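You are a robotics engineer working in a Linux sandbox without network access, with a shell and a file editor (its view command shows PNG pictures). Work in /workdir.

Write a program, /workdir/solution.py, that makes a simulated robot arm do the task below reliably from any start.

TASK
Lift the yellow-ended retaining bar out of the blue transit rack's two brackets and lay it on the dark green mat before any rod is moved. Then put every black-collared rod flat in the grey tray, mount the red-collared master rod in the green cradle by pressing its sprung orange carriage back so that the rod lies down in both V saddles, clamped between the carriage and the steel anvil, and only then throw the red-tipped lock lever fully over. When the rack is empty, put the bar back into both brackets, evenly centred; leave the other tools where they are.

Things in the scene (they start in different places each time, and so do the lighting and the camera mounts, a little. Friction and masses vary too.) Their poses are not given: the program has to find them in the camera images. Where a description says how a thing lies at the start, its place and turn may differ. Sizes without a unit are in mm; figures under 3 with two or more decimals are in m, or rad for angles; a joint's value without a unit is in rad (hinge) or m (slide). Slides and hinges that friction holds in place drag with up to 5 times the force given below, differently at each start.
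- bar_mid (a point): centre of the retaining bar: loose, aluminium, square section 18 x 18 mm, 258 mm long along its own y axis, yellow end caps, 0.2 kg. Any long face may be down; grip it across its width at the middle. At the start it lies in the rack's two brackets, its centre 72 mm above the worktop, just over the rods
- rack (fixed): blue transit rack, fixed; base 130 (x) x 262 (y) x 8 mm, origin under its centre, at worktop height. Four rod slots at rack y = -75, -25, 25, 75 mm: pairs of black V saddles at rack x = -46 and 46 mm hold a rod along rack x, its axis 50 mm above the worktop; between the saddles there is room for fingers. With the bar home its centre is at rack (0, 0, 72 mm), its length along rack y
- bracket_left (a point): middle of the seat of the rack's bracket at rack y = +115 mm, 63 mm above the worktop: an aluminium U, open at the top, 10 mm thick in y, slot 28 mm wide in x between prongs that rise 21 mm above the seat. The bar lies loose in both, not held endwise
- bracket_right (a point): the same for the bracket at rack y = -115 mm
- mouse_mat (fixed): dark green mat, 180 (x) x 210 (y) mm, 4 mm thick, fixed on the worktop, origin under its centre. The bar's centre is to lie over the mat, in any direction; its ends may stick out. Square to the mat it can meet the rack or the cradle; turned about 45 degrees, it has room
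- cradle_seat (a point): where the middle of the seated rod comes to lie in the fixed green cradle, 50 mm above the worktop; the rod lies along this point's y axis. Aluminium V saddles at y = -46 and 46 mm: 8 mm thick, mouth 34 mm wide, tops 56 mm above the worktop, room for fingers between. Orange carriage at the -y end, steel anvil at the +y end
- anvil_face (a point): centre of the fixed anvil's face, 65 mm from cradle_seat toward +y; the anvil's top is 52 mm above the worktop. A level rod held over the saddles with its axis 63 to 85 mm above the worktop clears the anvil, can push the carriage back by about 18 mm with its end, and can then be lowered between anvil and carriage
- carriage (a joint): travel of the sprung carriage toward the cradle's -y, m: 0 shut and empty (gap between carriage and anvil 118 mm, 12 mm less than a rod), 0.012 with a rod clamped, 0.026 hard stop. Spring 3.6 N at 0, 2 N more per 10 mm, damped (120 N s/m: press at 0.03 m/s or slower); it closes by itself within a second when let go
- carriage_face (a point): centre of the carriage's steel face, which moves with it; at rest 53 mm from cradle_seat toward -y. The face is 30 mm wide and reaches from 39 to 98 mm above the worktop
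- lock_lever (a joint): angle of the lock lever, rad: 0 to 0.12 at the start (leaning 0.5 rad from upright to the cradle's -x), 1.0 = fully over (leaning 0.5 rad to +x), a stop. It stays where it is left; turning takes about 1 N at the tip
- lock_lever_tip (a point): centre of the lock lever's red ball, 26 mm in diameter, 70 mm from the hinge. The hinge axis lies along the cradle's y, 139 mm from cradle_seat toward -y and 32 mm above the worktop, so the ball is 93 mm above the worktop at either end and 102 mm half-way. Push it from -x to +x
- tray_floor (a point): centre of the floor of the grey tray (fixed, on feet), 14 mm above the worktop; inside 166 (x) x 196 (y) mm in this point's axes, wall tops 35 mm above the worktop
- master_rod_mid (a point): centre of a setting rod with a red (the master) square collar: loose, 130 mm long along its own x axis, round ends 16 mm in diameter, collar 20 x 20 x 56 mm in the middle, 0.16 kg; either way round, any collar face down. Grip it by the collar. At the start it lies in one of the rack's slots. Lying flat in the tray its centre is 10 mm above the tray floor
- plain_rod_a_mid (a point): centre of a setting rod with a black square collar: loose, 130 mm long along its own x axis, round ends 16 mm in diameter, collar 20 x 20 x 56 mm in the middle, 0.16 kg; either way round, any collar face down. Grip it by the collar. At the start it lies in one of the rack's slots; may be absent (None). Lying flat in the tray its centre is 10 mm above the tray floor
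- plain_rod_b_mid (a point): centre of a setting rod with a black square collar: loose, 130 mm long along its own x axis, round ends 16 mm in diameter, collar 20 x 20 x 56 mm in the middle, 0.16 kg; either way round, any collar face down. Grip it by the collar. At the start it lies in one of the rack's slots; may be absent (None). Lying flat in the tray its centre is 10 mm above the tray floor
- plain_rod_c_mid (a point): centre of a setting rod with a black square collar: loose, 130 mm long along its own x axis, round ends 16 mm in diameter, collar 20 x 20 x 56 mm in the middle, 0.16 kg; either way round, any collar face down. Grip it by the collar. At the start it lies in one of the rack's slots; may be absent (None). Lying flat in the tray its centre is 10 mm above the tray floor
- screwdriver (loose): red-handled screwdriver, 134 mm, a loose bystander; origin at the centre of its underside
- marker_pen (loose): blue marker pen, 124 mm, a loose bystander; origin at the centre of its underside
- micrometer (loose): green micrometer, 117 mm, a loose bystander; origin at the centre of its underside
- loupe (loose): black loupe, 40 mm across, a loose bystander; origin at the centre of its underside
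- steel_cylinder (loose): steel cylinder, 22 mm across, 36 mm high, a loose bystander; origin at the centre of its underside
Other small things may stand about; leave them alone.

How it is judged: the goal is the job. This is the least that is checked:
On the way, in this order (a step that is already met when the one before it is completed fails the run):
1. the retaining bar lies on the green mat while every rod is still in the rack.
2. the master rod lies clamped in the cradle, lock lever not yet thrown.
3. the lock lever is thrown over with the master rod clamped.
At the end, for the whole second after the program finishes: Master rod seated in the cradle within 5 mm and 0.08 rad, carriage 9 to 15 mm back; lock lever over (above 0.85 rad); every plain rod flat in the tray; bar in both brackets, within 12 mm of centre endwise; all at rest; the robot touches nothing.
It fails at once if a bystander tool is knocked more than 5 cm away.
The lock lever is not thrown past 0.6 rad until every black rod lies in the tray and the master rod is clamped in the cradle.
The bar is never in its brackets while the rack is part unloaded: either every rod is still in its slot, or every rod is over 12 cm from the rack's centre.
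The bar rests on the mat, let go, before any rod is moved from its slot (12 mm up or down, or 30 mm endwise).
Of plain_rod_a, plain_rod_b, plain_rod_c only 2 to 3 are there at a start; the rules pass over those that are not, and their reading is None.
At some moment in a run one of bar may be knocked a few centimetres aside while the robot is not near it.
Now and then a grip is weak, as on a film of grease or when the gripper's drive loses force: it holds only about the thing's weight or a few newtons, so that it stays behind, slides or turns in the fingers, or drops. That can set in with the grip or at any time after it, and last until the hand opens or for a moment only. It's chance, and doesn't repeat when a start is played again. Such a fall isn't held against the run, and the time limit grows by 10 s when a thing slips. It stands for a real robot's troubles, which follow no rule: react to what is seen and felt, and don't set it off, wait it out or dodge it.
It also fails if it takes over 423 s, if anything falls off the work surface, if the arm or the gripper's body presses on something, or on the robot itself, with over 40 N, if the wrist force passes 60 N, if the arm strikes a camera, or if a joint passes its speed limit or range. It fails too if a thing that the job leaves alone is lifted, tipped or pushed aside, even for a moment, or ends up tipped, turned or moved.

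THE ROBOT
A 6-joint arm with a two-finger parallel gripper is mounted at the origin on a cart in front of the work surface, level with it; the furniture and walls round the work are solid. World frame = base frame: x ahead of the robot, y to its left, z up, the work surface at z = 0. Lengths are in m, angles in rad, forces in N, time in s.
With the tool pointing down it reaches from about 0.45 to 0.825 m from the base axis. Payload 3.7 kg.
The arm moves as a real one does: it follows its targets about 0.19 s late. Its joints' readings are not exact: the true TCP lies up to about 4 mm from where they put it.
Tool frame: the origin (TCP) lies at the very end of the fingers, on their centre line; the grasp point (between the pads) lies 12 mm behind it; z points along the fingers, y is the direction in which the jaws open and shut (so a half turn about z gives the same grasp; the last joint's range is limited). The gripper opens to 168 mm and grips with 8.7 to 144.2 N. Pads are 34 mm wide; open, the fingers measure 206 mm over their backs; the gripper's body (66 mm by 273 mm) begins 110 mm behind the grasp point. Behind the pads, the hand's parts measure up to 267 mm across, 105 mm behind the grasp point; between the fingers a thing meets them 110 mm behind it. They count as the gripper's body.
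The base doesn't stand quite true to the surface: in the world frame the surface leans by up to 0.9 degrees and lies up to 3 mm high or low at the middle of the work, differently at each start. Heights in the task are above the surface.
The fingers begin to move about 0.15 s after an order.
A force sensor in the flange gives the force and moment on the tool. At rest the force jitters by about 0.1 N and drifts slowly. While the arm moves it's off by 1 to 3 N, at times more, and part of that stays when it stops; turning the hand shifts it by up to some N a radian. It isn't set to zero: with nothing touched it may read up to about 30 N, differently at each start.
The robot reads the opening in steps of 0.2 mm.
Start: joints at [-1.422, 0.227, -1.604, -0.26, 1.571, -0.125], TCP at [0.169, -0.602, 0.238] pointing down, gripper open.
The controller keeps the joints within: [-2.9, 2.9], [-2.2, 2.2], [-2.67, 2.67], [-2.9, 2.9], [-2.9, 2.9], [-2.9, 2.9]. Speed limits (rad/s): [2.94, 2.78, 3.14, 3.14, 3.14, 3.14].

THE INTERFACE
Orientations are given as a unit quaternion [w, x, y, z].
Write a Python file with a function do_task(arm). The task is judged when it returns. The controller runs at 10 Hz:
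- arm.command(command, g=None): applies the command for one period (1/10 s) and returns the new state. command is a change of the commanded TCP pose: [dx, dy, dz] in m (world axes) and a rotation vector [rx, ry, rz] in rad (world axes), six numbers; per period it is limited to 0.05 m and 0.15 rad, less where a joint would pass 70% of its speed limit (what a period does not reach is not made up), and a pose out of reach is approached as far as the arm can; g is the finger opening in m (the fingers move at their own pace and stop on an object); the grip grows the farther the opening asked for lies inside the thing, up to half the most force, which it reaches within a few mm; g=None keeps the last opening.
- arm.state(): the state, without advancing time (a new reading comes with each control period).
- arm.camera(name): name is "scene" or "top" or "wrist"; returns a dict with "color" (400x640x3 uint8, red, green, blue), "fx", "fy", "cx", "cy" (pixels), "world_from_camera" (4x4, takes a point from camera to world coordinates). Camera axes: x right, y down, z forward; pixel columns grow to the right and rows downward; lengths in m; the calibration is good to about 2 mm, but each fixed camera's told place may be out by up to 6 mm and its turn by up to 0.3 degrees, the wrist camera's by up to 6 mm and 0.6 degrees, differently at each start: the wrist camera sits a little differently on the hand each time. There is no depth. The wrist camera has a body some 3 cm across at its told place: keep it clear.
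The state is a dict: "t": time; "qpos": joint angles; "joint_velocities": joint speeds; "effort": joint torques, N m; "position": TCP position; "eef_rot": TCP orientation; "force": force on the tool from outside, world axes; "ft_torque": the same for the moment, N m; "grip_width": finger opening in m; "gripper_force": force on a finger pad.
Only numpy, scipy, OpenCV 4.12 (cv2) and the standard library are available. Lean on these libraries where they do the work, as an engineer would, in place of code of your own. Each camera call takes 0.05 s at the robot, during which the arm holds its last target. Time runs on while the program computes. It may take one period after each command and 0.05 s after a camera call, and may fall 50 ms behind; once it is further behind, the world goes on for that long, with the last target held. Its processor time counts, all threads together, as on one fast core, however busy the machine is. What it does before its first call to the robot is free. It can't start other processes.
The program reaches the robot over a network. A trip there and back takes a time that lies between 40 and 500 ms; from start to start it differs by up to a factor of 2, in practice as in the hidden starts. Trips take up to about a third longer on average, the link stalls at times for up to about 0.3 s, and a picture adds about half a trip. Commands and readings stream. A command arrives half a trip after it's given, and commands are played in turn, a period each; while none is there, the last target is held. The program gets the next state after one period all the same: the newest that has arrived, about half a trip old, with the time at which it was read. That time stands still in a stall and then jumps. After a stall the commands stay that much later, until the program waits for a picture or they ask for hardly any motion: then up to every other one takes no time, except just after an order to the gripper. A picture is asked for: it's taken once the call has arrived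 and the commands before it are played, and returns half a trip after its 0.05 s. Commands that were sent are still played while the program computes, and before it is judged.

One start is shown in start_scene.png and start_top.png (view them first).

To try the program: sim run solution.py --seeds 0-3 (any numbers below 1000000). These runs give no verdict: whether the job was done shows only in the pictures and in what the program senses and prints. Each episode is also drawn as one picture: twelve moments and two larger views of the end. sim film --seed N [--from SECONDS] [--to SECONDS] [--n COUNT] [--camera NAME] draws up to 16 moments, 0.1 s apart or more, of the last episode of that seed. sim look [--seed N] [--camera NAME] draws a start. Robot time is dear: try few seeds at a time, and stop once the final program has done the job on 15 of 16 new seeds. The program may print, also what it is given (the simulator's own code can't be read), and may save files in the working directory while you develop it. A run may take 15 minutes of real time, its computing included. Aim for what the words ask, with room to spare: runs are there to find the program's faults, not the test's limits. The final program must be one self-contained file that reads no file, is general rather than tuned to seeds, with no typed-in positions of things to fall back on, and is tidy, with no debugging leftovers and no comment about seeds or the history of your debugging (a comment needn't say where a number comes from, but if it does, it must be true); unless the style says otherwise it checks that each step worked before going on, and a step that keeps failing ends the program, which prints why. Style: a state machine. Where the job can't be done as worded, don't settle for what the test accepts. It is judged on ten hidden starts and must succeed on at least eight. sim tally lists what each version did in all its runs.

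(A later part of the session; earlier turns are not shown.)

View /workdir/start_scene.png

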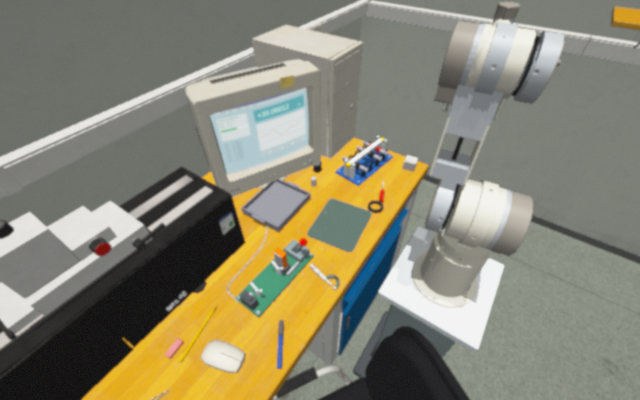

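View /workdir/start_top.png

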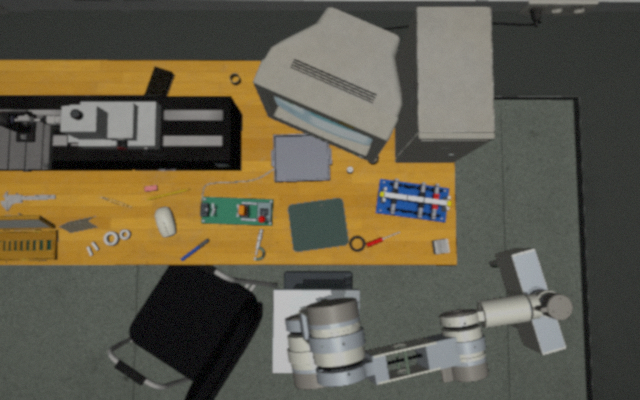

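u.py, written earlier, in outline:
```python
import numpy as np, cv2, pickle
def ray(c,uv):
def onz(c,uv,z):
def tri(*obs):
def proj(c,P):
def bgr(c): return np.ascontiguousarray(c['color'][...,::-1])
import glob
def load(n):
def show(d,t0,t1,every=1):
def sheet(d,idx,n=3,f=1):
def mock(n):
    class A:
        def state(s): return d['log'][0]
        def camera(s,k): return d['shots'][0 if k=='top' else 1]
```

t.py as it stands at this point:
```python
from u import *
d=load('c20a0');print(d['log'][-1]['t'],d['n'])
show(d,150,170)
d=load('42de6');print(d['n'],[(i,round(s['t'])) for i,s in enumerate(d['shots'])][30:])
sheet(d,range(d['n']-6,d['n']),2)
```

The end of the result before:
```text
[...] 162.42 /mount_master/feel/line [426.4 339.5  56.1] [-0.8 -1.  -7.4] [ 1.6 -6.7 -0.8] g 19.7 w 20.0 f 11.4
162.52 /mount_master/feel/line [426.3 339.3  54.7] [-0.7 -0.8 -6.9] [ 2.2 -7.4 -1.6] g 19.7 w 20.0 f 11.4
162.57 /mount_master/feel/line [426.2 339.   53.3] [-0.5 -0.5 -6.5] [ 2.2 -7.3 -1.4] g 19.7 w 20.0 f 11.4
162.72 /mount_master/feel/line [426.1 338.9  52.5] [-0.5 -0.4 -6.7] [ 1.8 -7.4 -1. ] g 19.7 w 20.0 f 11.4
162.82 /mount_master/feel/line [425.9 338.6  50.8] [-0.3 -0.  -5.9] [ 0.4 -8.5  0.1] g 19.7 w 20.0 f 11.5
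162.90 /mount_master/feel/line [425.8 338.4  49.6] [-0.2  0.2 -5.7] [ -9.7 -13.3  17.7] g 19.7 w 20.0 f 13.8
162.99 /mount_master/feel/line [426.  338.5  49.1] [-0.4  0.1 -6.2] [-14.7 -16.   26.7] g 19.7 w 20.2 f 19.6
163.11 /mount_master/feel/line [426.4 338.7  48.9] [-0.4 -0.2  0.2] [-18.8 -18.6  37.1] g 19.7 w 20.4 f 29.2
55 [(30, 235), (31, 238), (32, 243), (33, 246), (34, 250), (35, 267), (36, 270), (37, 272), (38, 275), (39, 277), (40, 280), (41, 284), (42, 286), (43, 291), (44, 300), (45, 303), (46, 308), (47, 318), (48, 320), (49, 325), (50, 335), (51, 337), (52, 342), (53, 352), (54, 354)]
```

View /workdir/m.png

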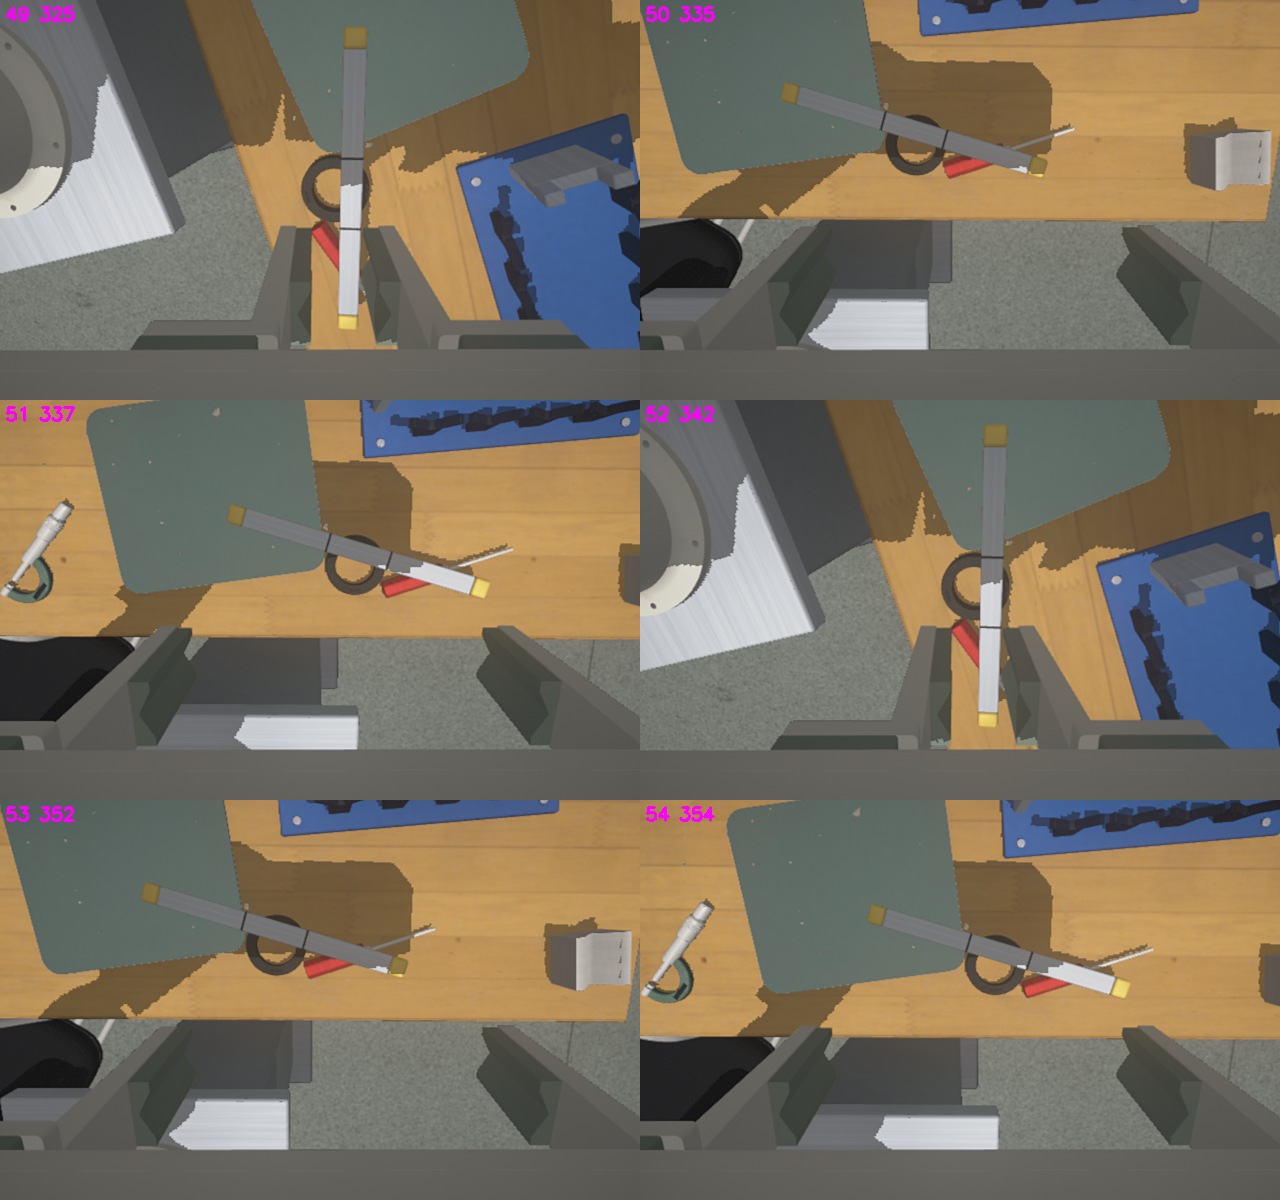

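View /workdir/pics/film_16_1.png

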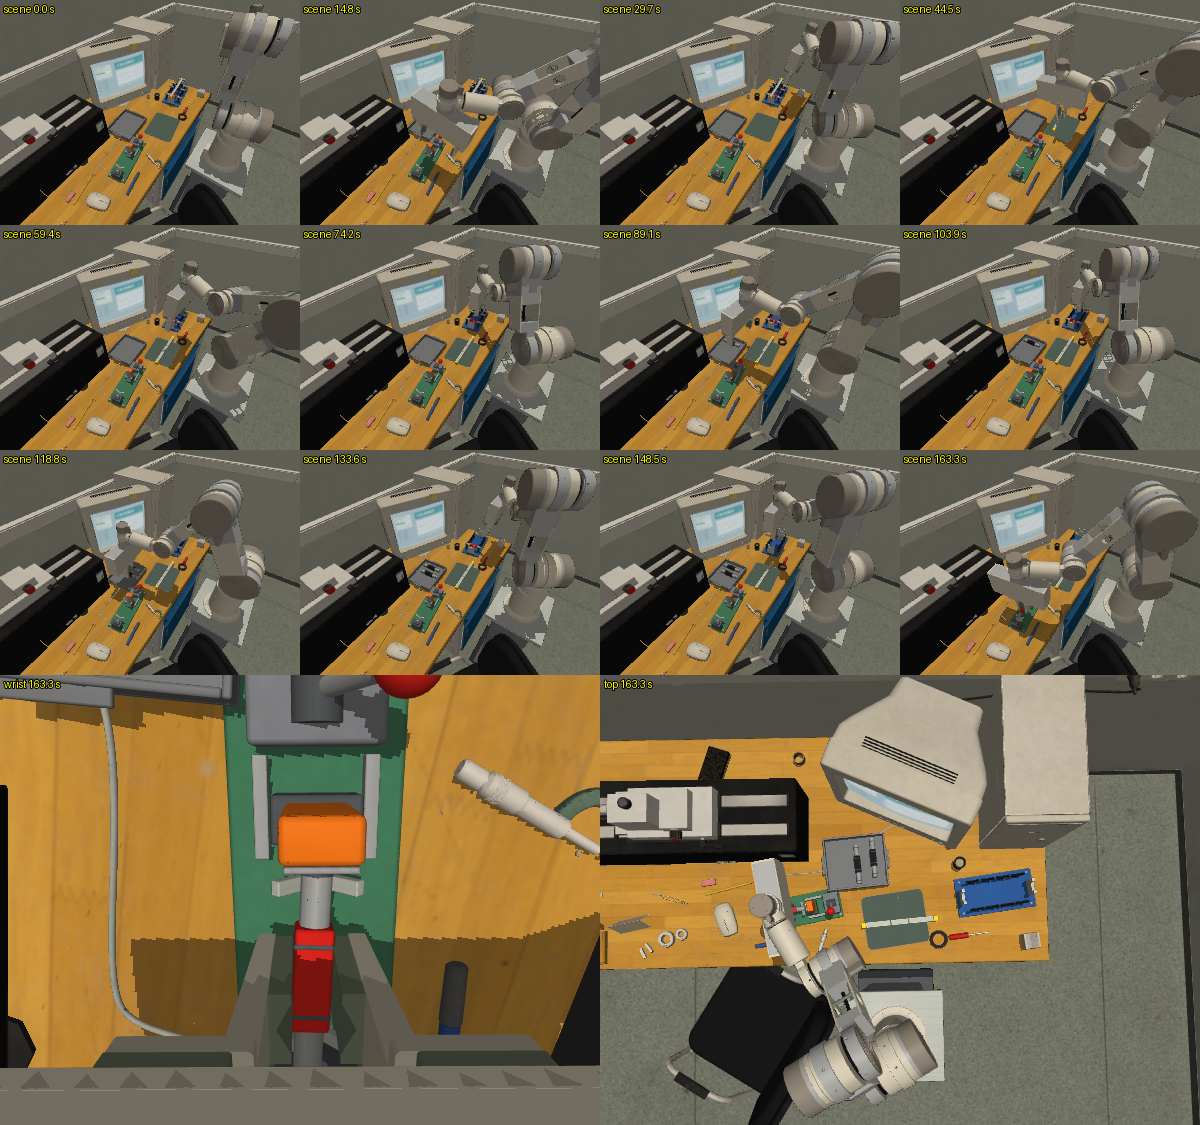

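```bash
cd /workdir; cat > t.py <<'E'
from u import *
for n in ('42de6','bf4da','21dbf'):
    d=load(n);L=[l for l in d['log'] if l['tag'].startswith('/mount_master') ]
    t0=[l['t'] for l in L if l['tag']=='/mount_master'][-1];t1=[l['t'] for l in L if 'let_go' in l['tag']][-1]
    print(n);show(d,t0,t0+9,2)
d=load('c20a0')
for l in d['log'][-32:]: print(round(l['t'],2),l['true'][2,3].round(4),np.round(l['force'],1),np.round(l['ft_torque'],2))
E
python t.py; sim film --seed 1 --from 161.2 --to 163.3 --n 8 --camera wrist
```

```text
42de6
201.17 /mount_master [393.5 381.1  65.7] [ 0.2 -1.4 -0.6] [ 9.6 14.2 -5.3] g 19.7 w 20.0 f 26.5
201.37 /mount_master/feel/line [393.5 381.1  65.7] [ 0.2 -1.4 -1.6] [ 9.3 14.4 -5.3] g 19.7 w 20.0 f 26.5
201.57 /mount_master/feel/line [393.5 381.1  65.7] [ 0.2 -1.4 -3.7] [ 9.2 14.5 -5.3] g 19.7 w 20.0 f 11.3
201.75 /mount_master/feel/line [393.5 381.   65.7] [ 0.2 -1.4 -5.6] [ 8.4 14.7 -6. ] g 19.7 w 20.0 f 10.9
201.97 /mount_master/feel/line [393.7 381.3  65.6] [ 0.  -1.7 -7.6] [ 8.8 14.  -3.3] g 19.7 w 20.0 f 11.0
202.16 /mount_master/feel/line [394.  381.5  63.9] [-0.2 -1.8 -7.8] [ 9.4 13.8 -3.2] g 19.7 w 20.0 f 11.0
202.35 /mount_master/feel/line [393.9 381.5  62.1] [-0.2 -1.8 -8.1] [ 8.9 14.1 -3. ] g 19.7 w 20.0 f 11.0
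202.54 /mount_master/feel/line [393.9 381.5  60.3] [-0.2 -1.9 -8.2] [ 8.9 14.3 -3.8] g 19.7 w 20.0 f 11.0
202.76 /mount_master/feel/line [393.9 381.5  58.3] [-0.2 -1.9 -8.2] [ 8.8 14.4 -3.2] g 19.7 w 20.0 f 11.0
202.95 /mount_master/feel/line [393.9 381.5  55.9] [-0.2 -1.9 -7.9] [ 9.  13.6 -2.8] g 19.7 w 20.0 f 11.0
203.15 /mount_master/feel/line [393.9 381.5  54.8] [-0.2 -1.9 -8.7] [ 9.  14.  -3.2] g 19.7 w 20.0 f 11.0
203.38 /mount_master/feel/line [394.  381.5  51.9] [-0.2 -1.9 -7.8] [ 8.7 14.6 -3.6] g 19.7 w 20.0 f 11.0
203.57 /mount_master/feel [394.  381.5  49.9] [-0.2 -1.9 -7.9] [ 8.7 14.7 -3.1] g 19.7 w 20.0 f 11.0
203.74 /mount_master/feel [394.  381.5  48. ] [-0.3 -1.9 -6. ] [ 8.5 14.2 -3. ] g 19.7 w 20.0 f 11.0
203.95 /mount_master/feel [394.  381.5  45.9] [-0.3 -1.9 -3.9] [ 8.7 14.1 -2.9] g 19.7 w 20.0 f 11.0
204.15 /mount_master/feel [393.9 381.5  44.3] [-0.2 -1.8 -2.2] [ 8.5 13.9 -3. ] g 19.7 w 20.0 f 11.0
204.34 /mount_master/feel [393.9 381.5  43.8] [-0.2 -1.8 -1.7] [ 8.3 14.  -3. ] g 19.7 w 20.0 f 10.9
204.57 /mount_master/feel/line [393.9 381.5  43.8] [-0.2 -1.8 -1.8] [ 8.4 14.2 -3. ] g 19.7 w 20.0 f 10.9
204.77 /mount_master/feel/line [393.9 381.5  43.8] [-0.2 -1.8 -2.1] [ 8.4 14.2 -3.3] g 19.7 w 20.0 f 10.9
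204.96 /mount_master/feel/line [393.9 381.5  43.8] [-0.2 -1.8 -2.3] [ 8.1 14.  -3.3] g 19.7 w 20.0 f 10.9
205.18 /mount_master/feel/line [394.  381.5  43.7] [-0.2 -1.9 -2.5] [ 8.6 13.9 -3. ] g 19.7 w 20.0 f 11.0
205.36 /mount_master/feel/line [394.  381.5  43.5] [-0.3 -1.9 -2.5] [ 8.7 14.2 -3.1] g 19.7 w 20.0 f 11.0
205.57 /mount_master/feel/line [394.  381.6  43.3] [-0.3 -1.9 -2.5] [ 8.9 13.7 -3.3] g 19.7 w 20.0 f 11.0
205.70 /mount_master/feel/line [394.  381.5  43. ] [-0.3 -1.9 -2.5] [ 9.2 14.6 -3.1] g 19.7 w 20.0 f 11.0
205.96 /mount_master/feel/line [394.  381.5  42.9] [-0.3 -1.9 -2.6] [ 9.1 14.4 -3.2] g 19.7 w 20.0 f 11.0
206.12 /mount_master/feel/line [394.  381.5  42.6] [-0.3 -1.9 -2.6] [ 8.7 13.9 -2.9] g 19.7 w 20.0 f 11.0
206.38 /mount_master/feel/line [394.  381.5  42.4] [-0.3 -1.9 -2.6] [ 7.3 13.3 -0.5] g 19.7 w 20.0 f 10.9
206.58 /mount_master/feel/line [394.  381.6  42.2] [-0.3 -1.9 -2.7] [ 6.4 13.4  0.2] g 19.7 w 20.0 f 10.9
206.78 /mount_master/feel/line [394.  381.6  42. ] [-0.3 -2.  -2.7] [ 4.2 12.3  3.2] g 19.7 w 20.0 f 10.8
206.97 /mount_master/feel/line [393.9 381.8  41.8] [ 0.1 -0.1  0.1] [ 2.1 11.3  6.2] g 19.7 w 20.0 f 10.8
207.17 /mount_master/feel/line [393.8 382.   41.6] [ 0.2 -0.3  0.3] [-0.1  9.9 10. ] g 19.7 w 20.0 f 10.8
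207.37 /mount_master/feel/line [393.8 382.2  41.6] [ 0.2 -0.5  0.3] [ 6.1 12.1 -1.8] g 19.7 w 20.0 f 11.0
207.57 /mount_master/feel/line [393.8 382.5  41.9] [ 0.2 -0.8 -0. ] [ 9.2 12.4 -6.1] g 19.7 w 20.0 f 11.0
207.77 /mount_master/let_go/set_fingers [393.9 382.7  42.4] [ 0.1 -1.  -0.5] [ 9.8 12.7 -6.4] g 27.0 w 20.0 f 11.0
207.97 /mount_master/let_go/set_fingers [393.9 382.8  42.4] [ 0.1 -1.1 -0.5] [ 9.5 12.5 -6.3] g 27.0 w 20.0 f 11.0
208.12 /mount_master/let_go/set_fingers [393.9 382.8  42.4] [ 0.1 -1.1 -0.5] [ 9.5 12.7 -6.2] g 27.0 w 20.0 f 11.0
208.35 /mount_master/let_go/set_fingers [394.2 382.   42.2] [-0.2 -0.3 -0.3] [ 9.   6.6 -3.3] g 27.0 w 26.8 f 0.0
208.56 /mount_master/let_go [394.  381.7  42. ] [-0.  -0.  -0.1] [ 9.3  6.8 -3.2] g 27.0 w 27.0 f 0.0
208.78 /mount_master/let_go/line [394.  381.6  41.9] [0.  0.1 1.4] [ 9.4  7.  -3.2] g 27.0 w 27.0 f 0.0
208.97 /mount_master/let_go/line [393.9 381.6  41.9] [ 0.1  0.1 11. ] [ 9.   6.9 -3. ] g 27.0 w 27.0 f 0.0
209.14 /mount_master/let_go/line [393.8 381.5  41.8] [ 0.2  0.2 27.3] [ 9.   7.6 -4.4] g 27.0 w 27.0 f 0.0
209.32 /mount_master/let_go/line [393.3 381.1  43.7] [ 0.7  0.6 44.7] [ 8.3  7.6 -3.9] g 27.0 w 27.0 f 0.0
209.58 /mount_master/let_go/line [394.1 381.6  56.8] [-0.1  0.1 51.1] [ 8.7  7.2 -4. ] g 27.0 w 27.0 f 0.0
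209.76 /mount_master/let_go/line [394.4 381.6  73.9] [-0.4  0.1 50.1] [ 9.   7.2 -4.1] g 27.0 w 27.0 f 0.0
209.97 /mount_master/let_go/line [394.7 381.8  91. ] [-0.7 -0.1 42.6] [ 8.7  6.6 -4.6] g 27.0 w 27.0 f 0.0
210.17 /travel [394.7 381.8 108.4] [-1.4 -0.6 26.7] [ 8.6  7.3 -2.8] g 168.0 w 27.0 f 0.0
bf4da
168.84 /mount_master [458.6 305.9  65.6] [ 0.2 -1.4 -0.4] [ 9.9 26.  11.4] g 19.7 w 20.0 f 26.3
168.98 /mount_master/feel/line [458.6 305.9  65.6] [ 0.1 -1.4 -1.4] [ 9.8 26.1 11.4] g 19.7 w 20.0 f 26.3
169.28 /mount_master/feel/line [458.7 305.9  65.6] [ 0.1 -1.6 -3.3] [ 9.6 26.2 11.4] g 19.7 w 20.0 f 11.0
169.47 /mount_master/feel/line [458.7 305.9  65.6] [ 0.1 -1.8 -5.2] [ 8.3 26.2 12.4] g 19.7 w 20.0 f 11.0
169.67 /mount_master/feel/line [459.  306.1  65.1] [-0.2 -2.2 -6.6] [ 9.6 25.5 12. ] g 19.7 w 20.0 f 11.0
169.88 /mount_master/feel/line [459.  306.1  64.2] [-0.3 -2.3 -7.7] [10.  25.8 12.9] g 19.7 w 20.0 f 11.0
170.08 /mount_master/feel/line [459.  305.8  61.4] [-0.3 -2.2 -6.8] [ 9.6 25.7 12.3] g 19.7 w 20.0 f 11.0
170.28 /mount_master/feel/line [459.  305.6  59.4] [-0.3 -2.1 -6.7] [ 9.7 26.1 12.7] g 19.7 w 20.0 f 11.0
170.46 /mount_master/feel/line [459.  305.5  57.7] [-0.3 -2.2 -6.9] [ 9.  26.  12.9] g 19.7 w 20.0 f 11.0
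170.69 /mount_master/feel/line [459.  305.3  55.6] [-0.3 -2.2 -6.8] [ 9.4 25.9 13.1] g 19.7 w 20.0 f 11.0
170.87 /mount_master/feel/line [459.  305.1  53.7] [-0.3 -2.1 -6.8] [ 9.2 25.7 13. ] g 19.7 w 20.0 f 11.0
171.08 /mount_master/feel/line [459.  305.   52.1] [-0.4 -2.2 -7. ] [ 9.5 26.3 13.2] g 19.7 w 20.0 f 11.0
171.28 /mount_master/feel/line [459.  304.8  49.9] [-0.4 -2.1 -6.8] [ 9.8 25.9 13.1] g 19.7 w 20.0 f 11.0
171.47 /mount_master/feel [459.  304.6  48.1] [-0.4 -2.1 -5.9] [ 9.5 26.1 13.4] g 19.7 w 20.0 f 11.0
171.68 /mount_master/feel [459.  304.5  46.3] [-0.4 -1.9 -4.2] [ 9.  27.  13.3] g 19.7 w 20.0 f 11.0
171.87 /mount_master/feel [459.  304.3  44.4] [-0.3 -1.7 -2.2] [ 9.4 26.7 12.8] g 19.7 w 20.0 f 11.0
172.06 /mount_master/feel [458.9 304.2  43.6] [-0.3 -1.6 -1.5] [ 9.  26.8 12.9] g 19.7 w 20.0 f 11.0
172.29 /mount_master/feel/line [458.9 304.2  43.6] [-0.3 -1.7 -1.5] [ 9.2 26.7 12.8] g 19.7 w 20.0 f 11.0
172.40 /mount_master/feel/line [458.9 304.2  43.6] [-0.3 -1.7 -1.7] [ 9.4 26.7 12.5] g 19.7 w 20.0 f 11.0
172.68 /mount_master/feel/line [458.9 304.2  43.6] [-0.3 -1.7 -1.9] [ 9.3 26.4 12.7] g 19.7 w 20.0 f 11.0
172.88 /mount_master/feel/line [459.  304.2  43.6] [-0.3 -1.7 -2.1] [ 9.7 27.  12.9] g 19.7 w 20.0 f 11.0
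173.02 /mount_master/feel/line [459.  304.3  43.4] [-0.3 -1.7 -2.2] [ 9.6 26.8 13.1] g 19.7 w 20.0 f 11.0
173.26 /mount_master/feel/line [459.  304.3  43.1] [-0.4 -1.7 -2.2] [ 9.2 26.3 13.6] g 19.7 w 20.0 f 11.0
173.47 /mount_master/feel/line [459.  304.3  43. ] [-0.4 -1.7 -2.3] [ 7.9 26.6 15.1] g 19.7 w 20.0 f 11.0
173.68 /mount_master/feel/line [459.1 304.3  42.8] [-0.4 -1.8 -2.3] [ 6.6 25.8 16.7] g 19.7 w 20.0 f 11.0
173.83 /mount_master/feel/line [459.1 304.3  42.6] [ 0.  -0.   0.1] [ 4.5 25.  20.5] g 19.7 w 20.0 f 10.9
174.08 /mount_master/feel/line [459.1 304.5  42.5] [ 0.  -0.1  0.2] [ 0.2 24.5 25.1] g 19.7 w 20.0 f 10.9
174.28 /mount_master/feel/line [459.  304.6  42.4] [ 0.1 -0.3  0.3] [ 7.2 25.2 14.5] g 19.7 w 20.0 f 11.0
174.48 /mount_master/feel/line [458.9 305.1  42.7] [ 0.2 -0.8  0. ] [ 9.3 26.  10.6] g 19.7 w 20.0 f 11.0
174.68 /mount_master/let_go/set_fingers [458.9 305.4  43. ] [ 0.2 -1.  -0.3] [ 9.4 26.  10.3] g 27.0 w 20.0 f 11.0
174.83 /mount_master/let_go/set_fingers [458.9 305.4  43. ] [ 0.2 -1.1 -0.3] [ 9.4 25.8 10.3] g 27.0 w 20.0 f 11.0
175.08 /mount_master/let_go/set_fingers [458.9 305.4  43. ] [ 0.2 -1.1 -0.3] [ 9.5 18.7 13.2] g 27.0 w 24.8 f 0.0
175.28 /mount_master/let_go [459.2 304.2  42.9] [-0.1  0.1 -0.2] [ 9.6 19.3 12.9] g 27.0 w 27.0 f 0.0
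175.48 /mount_master/let_go/line [459.1 304.2  42.7] [ 0.   0.1 -0. ] [ 9.5 19.2 12.9] g 27.0 w 27.0 f 0.0
175.68 /mount_master/let_go/line [459.  304.1  42.6] [0.1 0.2 5.2] [ 9.5 19.5 12.6] g 27.0 w 27.0 f 0.0
175.88 /mount_master/let_go/line [459.  304.1  42.6] [ 0.1  0.2 18.4] [ 9.  18.7 12.8] g 27.0 w 27.0 f 0.0
176.00 /mount_master/let_go/line [458.6 303.9  42.9] [ 0.5  0.4 36.1] [ 9.8 18.6 12.4] g 27.0 w 27.0 f 0.0
176.29 /mount_master/let_go/line [458.7 304.   49.8] [ 0.4  0.3 48.9] [ 8.4 20.  11.4] g 27.0 w 27.0 f 0.3
176.44 /mount_master/let_go/line [459.2 304.5  66.3] [-0.1 -0.2 50.4] [ 9.5 19.2 12.4] g 27.0 w 27.0 f 0.0
176.62 /mount_master/let_go/line [459.5 304.6  84.1] [-0.4 -0.3 45.8] [ 9.3 18.2 12.9] g 27.0 w 27.0 f 0.0
176.88 /travel [459.6 304.7  96.3] [-0.5 -0.3 38.7] [ 9.2 19.5 13.2] g 168.0 w 27.0 f 0.0
177.07 /travel [459.8 304.7 120.6] [-3.3 -1.9 14.9] [ 8.4 19.6 13.1] g 168.0 w 27.0 f 0.0
177.20 /travel [459.6 304.5 130.9] [-10.2  -5.8   6. ] [ 8.7 19.2 12.8] g 168.0 w 27.0 f 0.0
177.49 /travel [458.8 303.9 134.3] [-19.6 -11.2   4.6] [ 9.1 19.7 13.2] g 168.0 w 48.9 f 0.0
177.68 /travel [456.  302.3 135.4] [-28.9 -16.6   5.8] [ 8.4 19.  12.9] g 168.0 w 78.8 f 0.0
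21dbf
154.42 /mount_master [456.1 335.5  52.4] [-0.2 -1.6 -1.4] [  8.8  18.2 -21.8] g 19.6 w 20.0 f 26.2
154.62 /mount_master/feel/line [456.1 335.5  52.4] [-0.2 -1.6 -1.8] [  8.9  18.3 -21.6] g 19.6 w 20.0 f 26.2
154.82 /mount_master/feel/line [456.1 335.5  52.4] [-0.2 -1.6 -2.5] [  8.7  18.2 -22. ] g 19.6 w 20.0 f 15.2
155.03 /mount_master/feel/line [456.1 335.5  52.4] [-0.3 -1.6 -3.3] [  8.7  18.  -21.9] g 19.6 w 20.0 f 15.1
155.22 /mount_master/feel/line [456.1 335.5  51.8] [-0.3 -1.6 -3.4] [  8.6  18.5 -21.7] g 19.6 w 20.0 f 15.1
155.38 /mount_master/feel/line [456.1 335.5  50.9] [-0.3 -1.6 -3.3] [  9.2  18.1 -21.2] g 19.6 w 20.0 f 15.2
155.55 /mount_master/feel/line [456.1 335.5  50.1] [-0.3 -1.6 -3.3] [  9.4  18.5 -21.4] g 19.6 w 20.0 f 15.2
155.79 /mount_master/feel/line [456.1 335.5  50. ] [-0.3 -1.6 -4. ] [  9.6  18.8 -20.8] g 19.6 w 20.0 f 15.1
156.00 /mount_master/feel/line [456.1 335.5  48.6] [-0.3 -1.6 -3.3] [  9.4  18.6 -21.2] g 19.6 w 20.0 f 15.2
156.22 /mount_master/feel/line [456.1 335.5  47.9] [-0.3 -1.6 -3.4] [  8.7  17.9 -21.5] g 19.6 w 20.0 f 15.1
156.43 /mount_master/feel/line [456.1 335.5  47.2] [-0.3 -1.6 -3.4] [  8.9  17.9 -20.6] g 19.6 w 20.0 f 15.1
156.62 /mount_master/feel/line [456.1 335.5  46.4] [-0.3 -1.6 -3.4] [  0.7  15.6 -11.6] g 19.6 w 20.0 f 15.5
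156.82 /mount_master/feel/line [456.1 335.6  45.9] [ 0.  -0.1  0.2] [-10.9  12.5   1.6] g 19.6 w 20.0 f 15.6
156.97 /mount_master/feel/line [456.  336.   45.4] [ 0.2 -0.4  0.7] [-18.9   9.3  11.1] g 19.6 w 20.0 f 18.3
157.22 /mount_master/feel/line [455.9 336.1  45.3] [ 0.3 -0.6  0.8] [  5.7  17.1 -20.9] g 19.6 w 20.0 f 17.0
157.43 /mount_master/feel/line [455.7 336.3  45.8] [ 0.5 -0.7  0.3] [  8.3  18.3 -24.1] g 19.6 w 20.0 f 17.0
157.62 /mount_master/let_go/set_fingers [455.7 336.3  46. ] [ 0.5 -0.8  0.1] [  8.3  18.3 -24. ] g 27.0 w 20.0 f 17.0
157.81 /mount_master/let_go/set_fingers [455.7 336.3  46. ] [ 0.5 -0.8  0.1] [  8.5  18.5 -24. ] g 27.0 w 20.0 f 17.0
158.03 /mount_master/let_go/set_fingers [455.9 335.9  46. ] [ 0.3 -0.4  0. ] [  8.2  12.1 -20.4] g 27.0 w 26.2 f 0.0
158.22 /mount_master/let_go [456.  335.2  45.9] [0.2 0.4 0.2] [  7.9  11.4 -20.5] g 27.0 w 27.0 f 0.0
158.41 /mount_master/let_go/line [456.1 335.3  46. ] [0.  0.3 1.3] [  8.2  11.8 -20.8] g 27.0 w 27.0 f 0.0
158.59 /mount_master/let_go/line [456.3 335.4  46.1] [-0.1  0.2 10.4] [  7.9  11.6 -21.1] g 27.0 w 27.0 f 0.0
158.82 /mount_master/let_go/line [456.2 335.3  46.1] [-0.1  0.2 25.9] [  8.2  12.2 -21.3] g 27.0 w 27.0 f 0.0
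158.99 /mount_master/let_go/line [455.9 335.2  51.8] [ 0.2  0.3 38.8] [  8.9  11.8 -21.3] g 27.0 w 27.0 f 0.0
159.16 /mount_master/let_go/line [456.2 335.5  61.1] [-0.1  0.1 48. ] [  9.1  11.9 -21. ] g 27.0 w 27.0 f 0.0
159.40 /mount_master/let_go/line [456.5 335.7  79.7] [-0.3 -0.1 44.8] [  8.8  12.2 -20.9] g 27.0 w 27.0 f 0.0
159.62 /mount_master/let_go/line [456.7 335.7  99.8] [-0.5 -0.2 33.9] [  9.4  11.7 -20.1] g 27.0 w 27.0 f 0.0
159.83 /travel [456.7 335.8 115.5] [-1.2 -0.6 19.6] [  8.9  12.2 -19.9] g 168.0 w 27.0 f 0.0
160.02 /travel [456.5 335.6 128.4] [-5.6 -3.4  7.6] [  9.2  11.5 -20.9] g 168.0 w 27.0 f 0.0
160.22 /travel [456.1 335.4 133.6] [-13.3  -8.5   4. ] [  9.   12.4 -19.7] g 168.0 w 40.2 f 0.0
160.38 /travel [453.  333.5 134.9] [-20.8 -13.3   4.7] [  8.5  12.  -21.1] g 168.0 w 64.4 f 0.0
160.61 /travel [447.3 329.9 136.2] [-27.  -17.3   5.7] [  6.7  12.9 -21.8] g 168.0 w 99.5 f 0.0
160.82 /travel [438.3 324.1 138.1] [-30.2 -19.3   6.2] [  4.8  13.3 -20.6] g 168.0 w 131.9 f 0.0
161.03 /travel [426.3 316.4 140.6] [-29.6 -18.9   5.9] [  3.   12.1 -20.6] g 168.0 w 163.5 f 0.0
161.19 /travel [414.8 309.  142.9] [-27.6 -17.6   5.4] [  1.   11.8 -20.1] g 168.0 w 167.8 f 0.0
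161.43 /travel [404.9 302.7 144.9] [-24.3 -15.5   4.6] [ -1.5  10.3 -20.3] g 168.0 w 168.0 f 0.0
161.59 /travel/settle [392.2 294.5 147.5] [-13.9  -8.8   2.5] [ -2.1   9.7 -21.1] g 168.0 w 168.0 f 0.0
161.78 /travel/settle [389.6 292.8 148.1] [-11.3  -7.1   1.9] [ -1.9   8.5 -21.6] g 168.0 w 168.0 f 0.0
162.00 /travel/settle [380.2 286.8 150.1] [-1.9 -1.1 -0.1] [ -2.7   8.  -21.3] g 168.0 w 168.0 f 0.0
162.18 /travel/settle [378.7 285.9 150. ] [-0.4 -0.2 -0. ] [ -2.6   7.6 -22.5] g 168.0 w 168.0 f 0.0
162.42 /set_fingers [378.3 285.7 149.8] [-0.  -0.   0.2] [ -2.5   7.7 -22.4] g 168.0 w 168.0 f 0.0
163.07 /travel [378.3 285.7 149.9] [-0.  -0.   0.1] [ -2.8   7.4 -22. ] g 168.0 w 168.0 f 0.0
163.31 /travel [378.3 285.7 150. ] [ 3.1 12.5 -0. ] [ -2.9   7.5 -21.9] g 168.0 w 168.0 f 0.0
160.0 0.0653 [ 1.6 -4.8 -7.5] [ 1.81 -0.    0.08]
160.11 0.0653 [ 1.9 -4.9 -7.8] [ 1.8  -0.09  0.11]
160.21 0.0653 [ 1.8 -5.  -7.6] [ 1.82 -0.08  0.09]
160.32 0.0653 [ 0.9 -5.7 -7.2] [1.59 0.09 0.07]
160.43 0.0652 [ 1.6 -5.5 -6.7] [ 1.69 -0.07  0.1 ]
160.53 0.0652 [ 1.8 -5.5 -6.6] [ 1.67 -0.09  0.11]
160.62 0.0652 [ 1.9 -5.7 -6.6] [ 1.68 -0.08  0.11]
160.73 0.0652 [ 1.8 -5.4 -6.6] [ 1.68 -0.09  0.1 ]
160.82 0.0652 [ 1.6 -5.4 -6.7] [ 1.69 -0.08  0.11]
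160.88 0.0652 [ 1.9 -5.5 -6.7] [ 1.69 -0.09  0.09]
161.01 0.0652 [ 1.6 -5.3 -6.6] [ 1.67 -0.04  0.09]
161.13 0.0652 [ 0.4 -5.8 -6.8] [1.6  0.27 0.02]
161.22 0.0652 [-0.5 -5.6 -6.1] [ 1.49  0.57 -0.04]
161.32 0.0652 [-0.2 -6.3 -5. ] [1.47 0.37 0.  ]
161.43 0.0649 [ 0.7 -5.8 -5.1] [1.52 0.26 0.03]
161.51 0.0639 [ 0.4 -5.2 -5.6] [1.53 0.25 0.  ]
161.57 0.0632 [ 0.2 -5.9 -4.9] [1.51 0.26 0.04]
161.72 0.0626 [ 0.1 -6.4 -5.1] [1.51 0.26 0.03]
161.82 0.0612 [ 0.5 -6.6 -5.1] [1.51 0.26 0.03]
161.93 0.0603 [ 0.1 -5.4 -5.9] [1.54 0.24 0.03]
161.97 0.0592 [-0.1 -6.1 -5.2] [1.53 0.25 0.01]
162.07 0.0588 [ 0.  -5.9 -5.3] [1.51 0.24 0.02]
162.15 0.0578 [-1.1 -6.3 -4.5] [1.53 0.4  0.02]
162.31 0.0571 [ 0.2 -7.  -1.8] [1.49 0.16 0.01]
162.42 0.0561 [ 1.6 -6.7 -0.8] [ 1.6  -0.04 -0.03]
162.52 0.0547 [ 2.2 -7.4 -1.6] [ 1.56 -0.01 -0.02]
162.57 0.0533 [ 2.2 -7.3 -1.4] [ 1.58 -0.   -0.03]
162.72 0.0525 [ 1.8 -7.4 -1. ] [ 1.55  0.01 -0.01]
162.82 0.0508 [ 0.4 -8.5  0.1] [ 1.4   0.24 -0.03]
162.9 0.0496 [ -9.7 -13.3  17.7] [-0.37  3.12 -0.3 ]
162.99 0.0491 [-14.7 -16.   26.7] [-1.23  4.46 -0.58]
163.11 0.0489 [-18.8 -18.6  37.1] [-1.98  5.5  -0.96]
picture: /workdir/pics/part_2_1.png
```

View /workdir/pics/part_2_1.png

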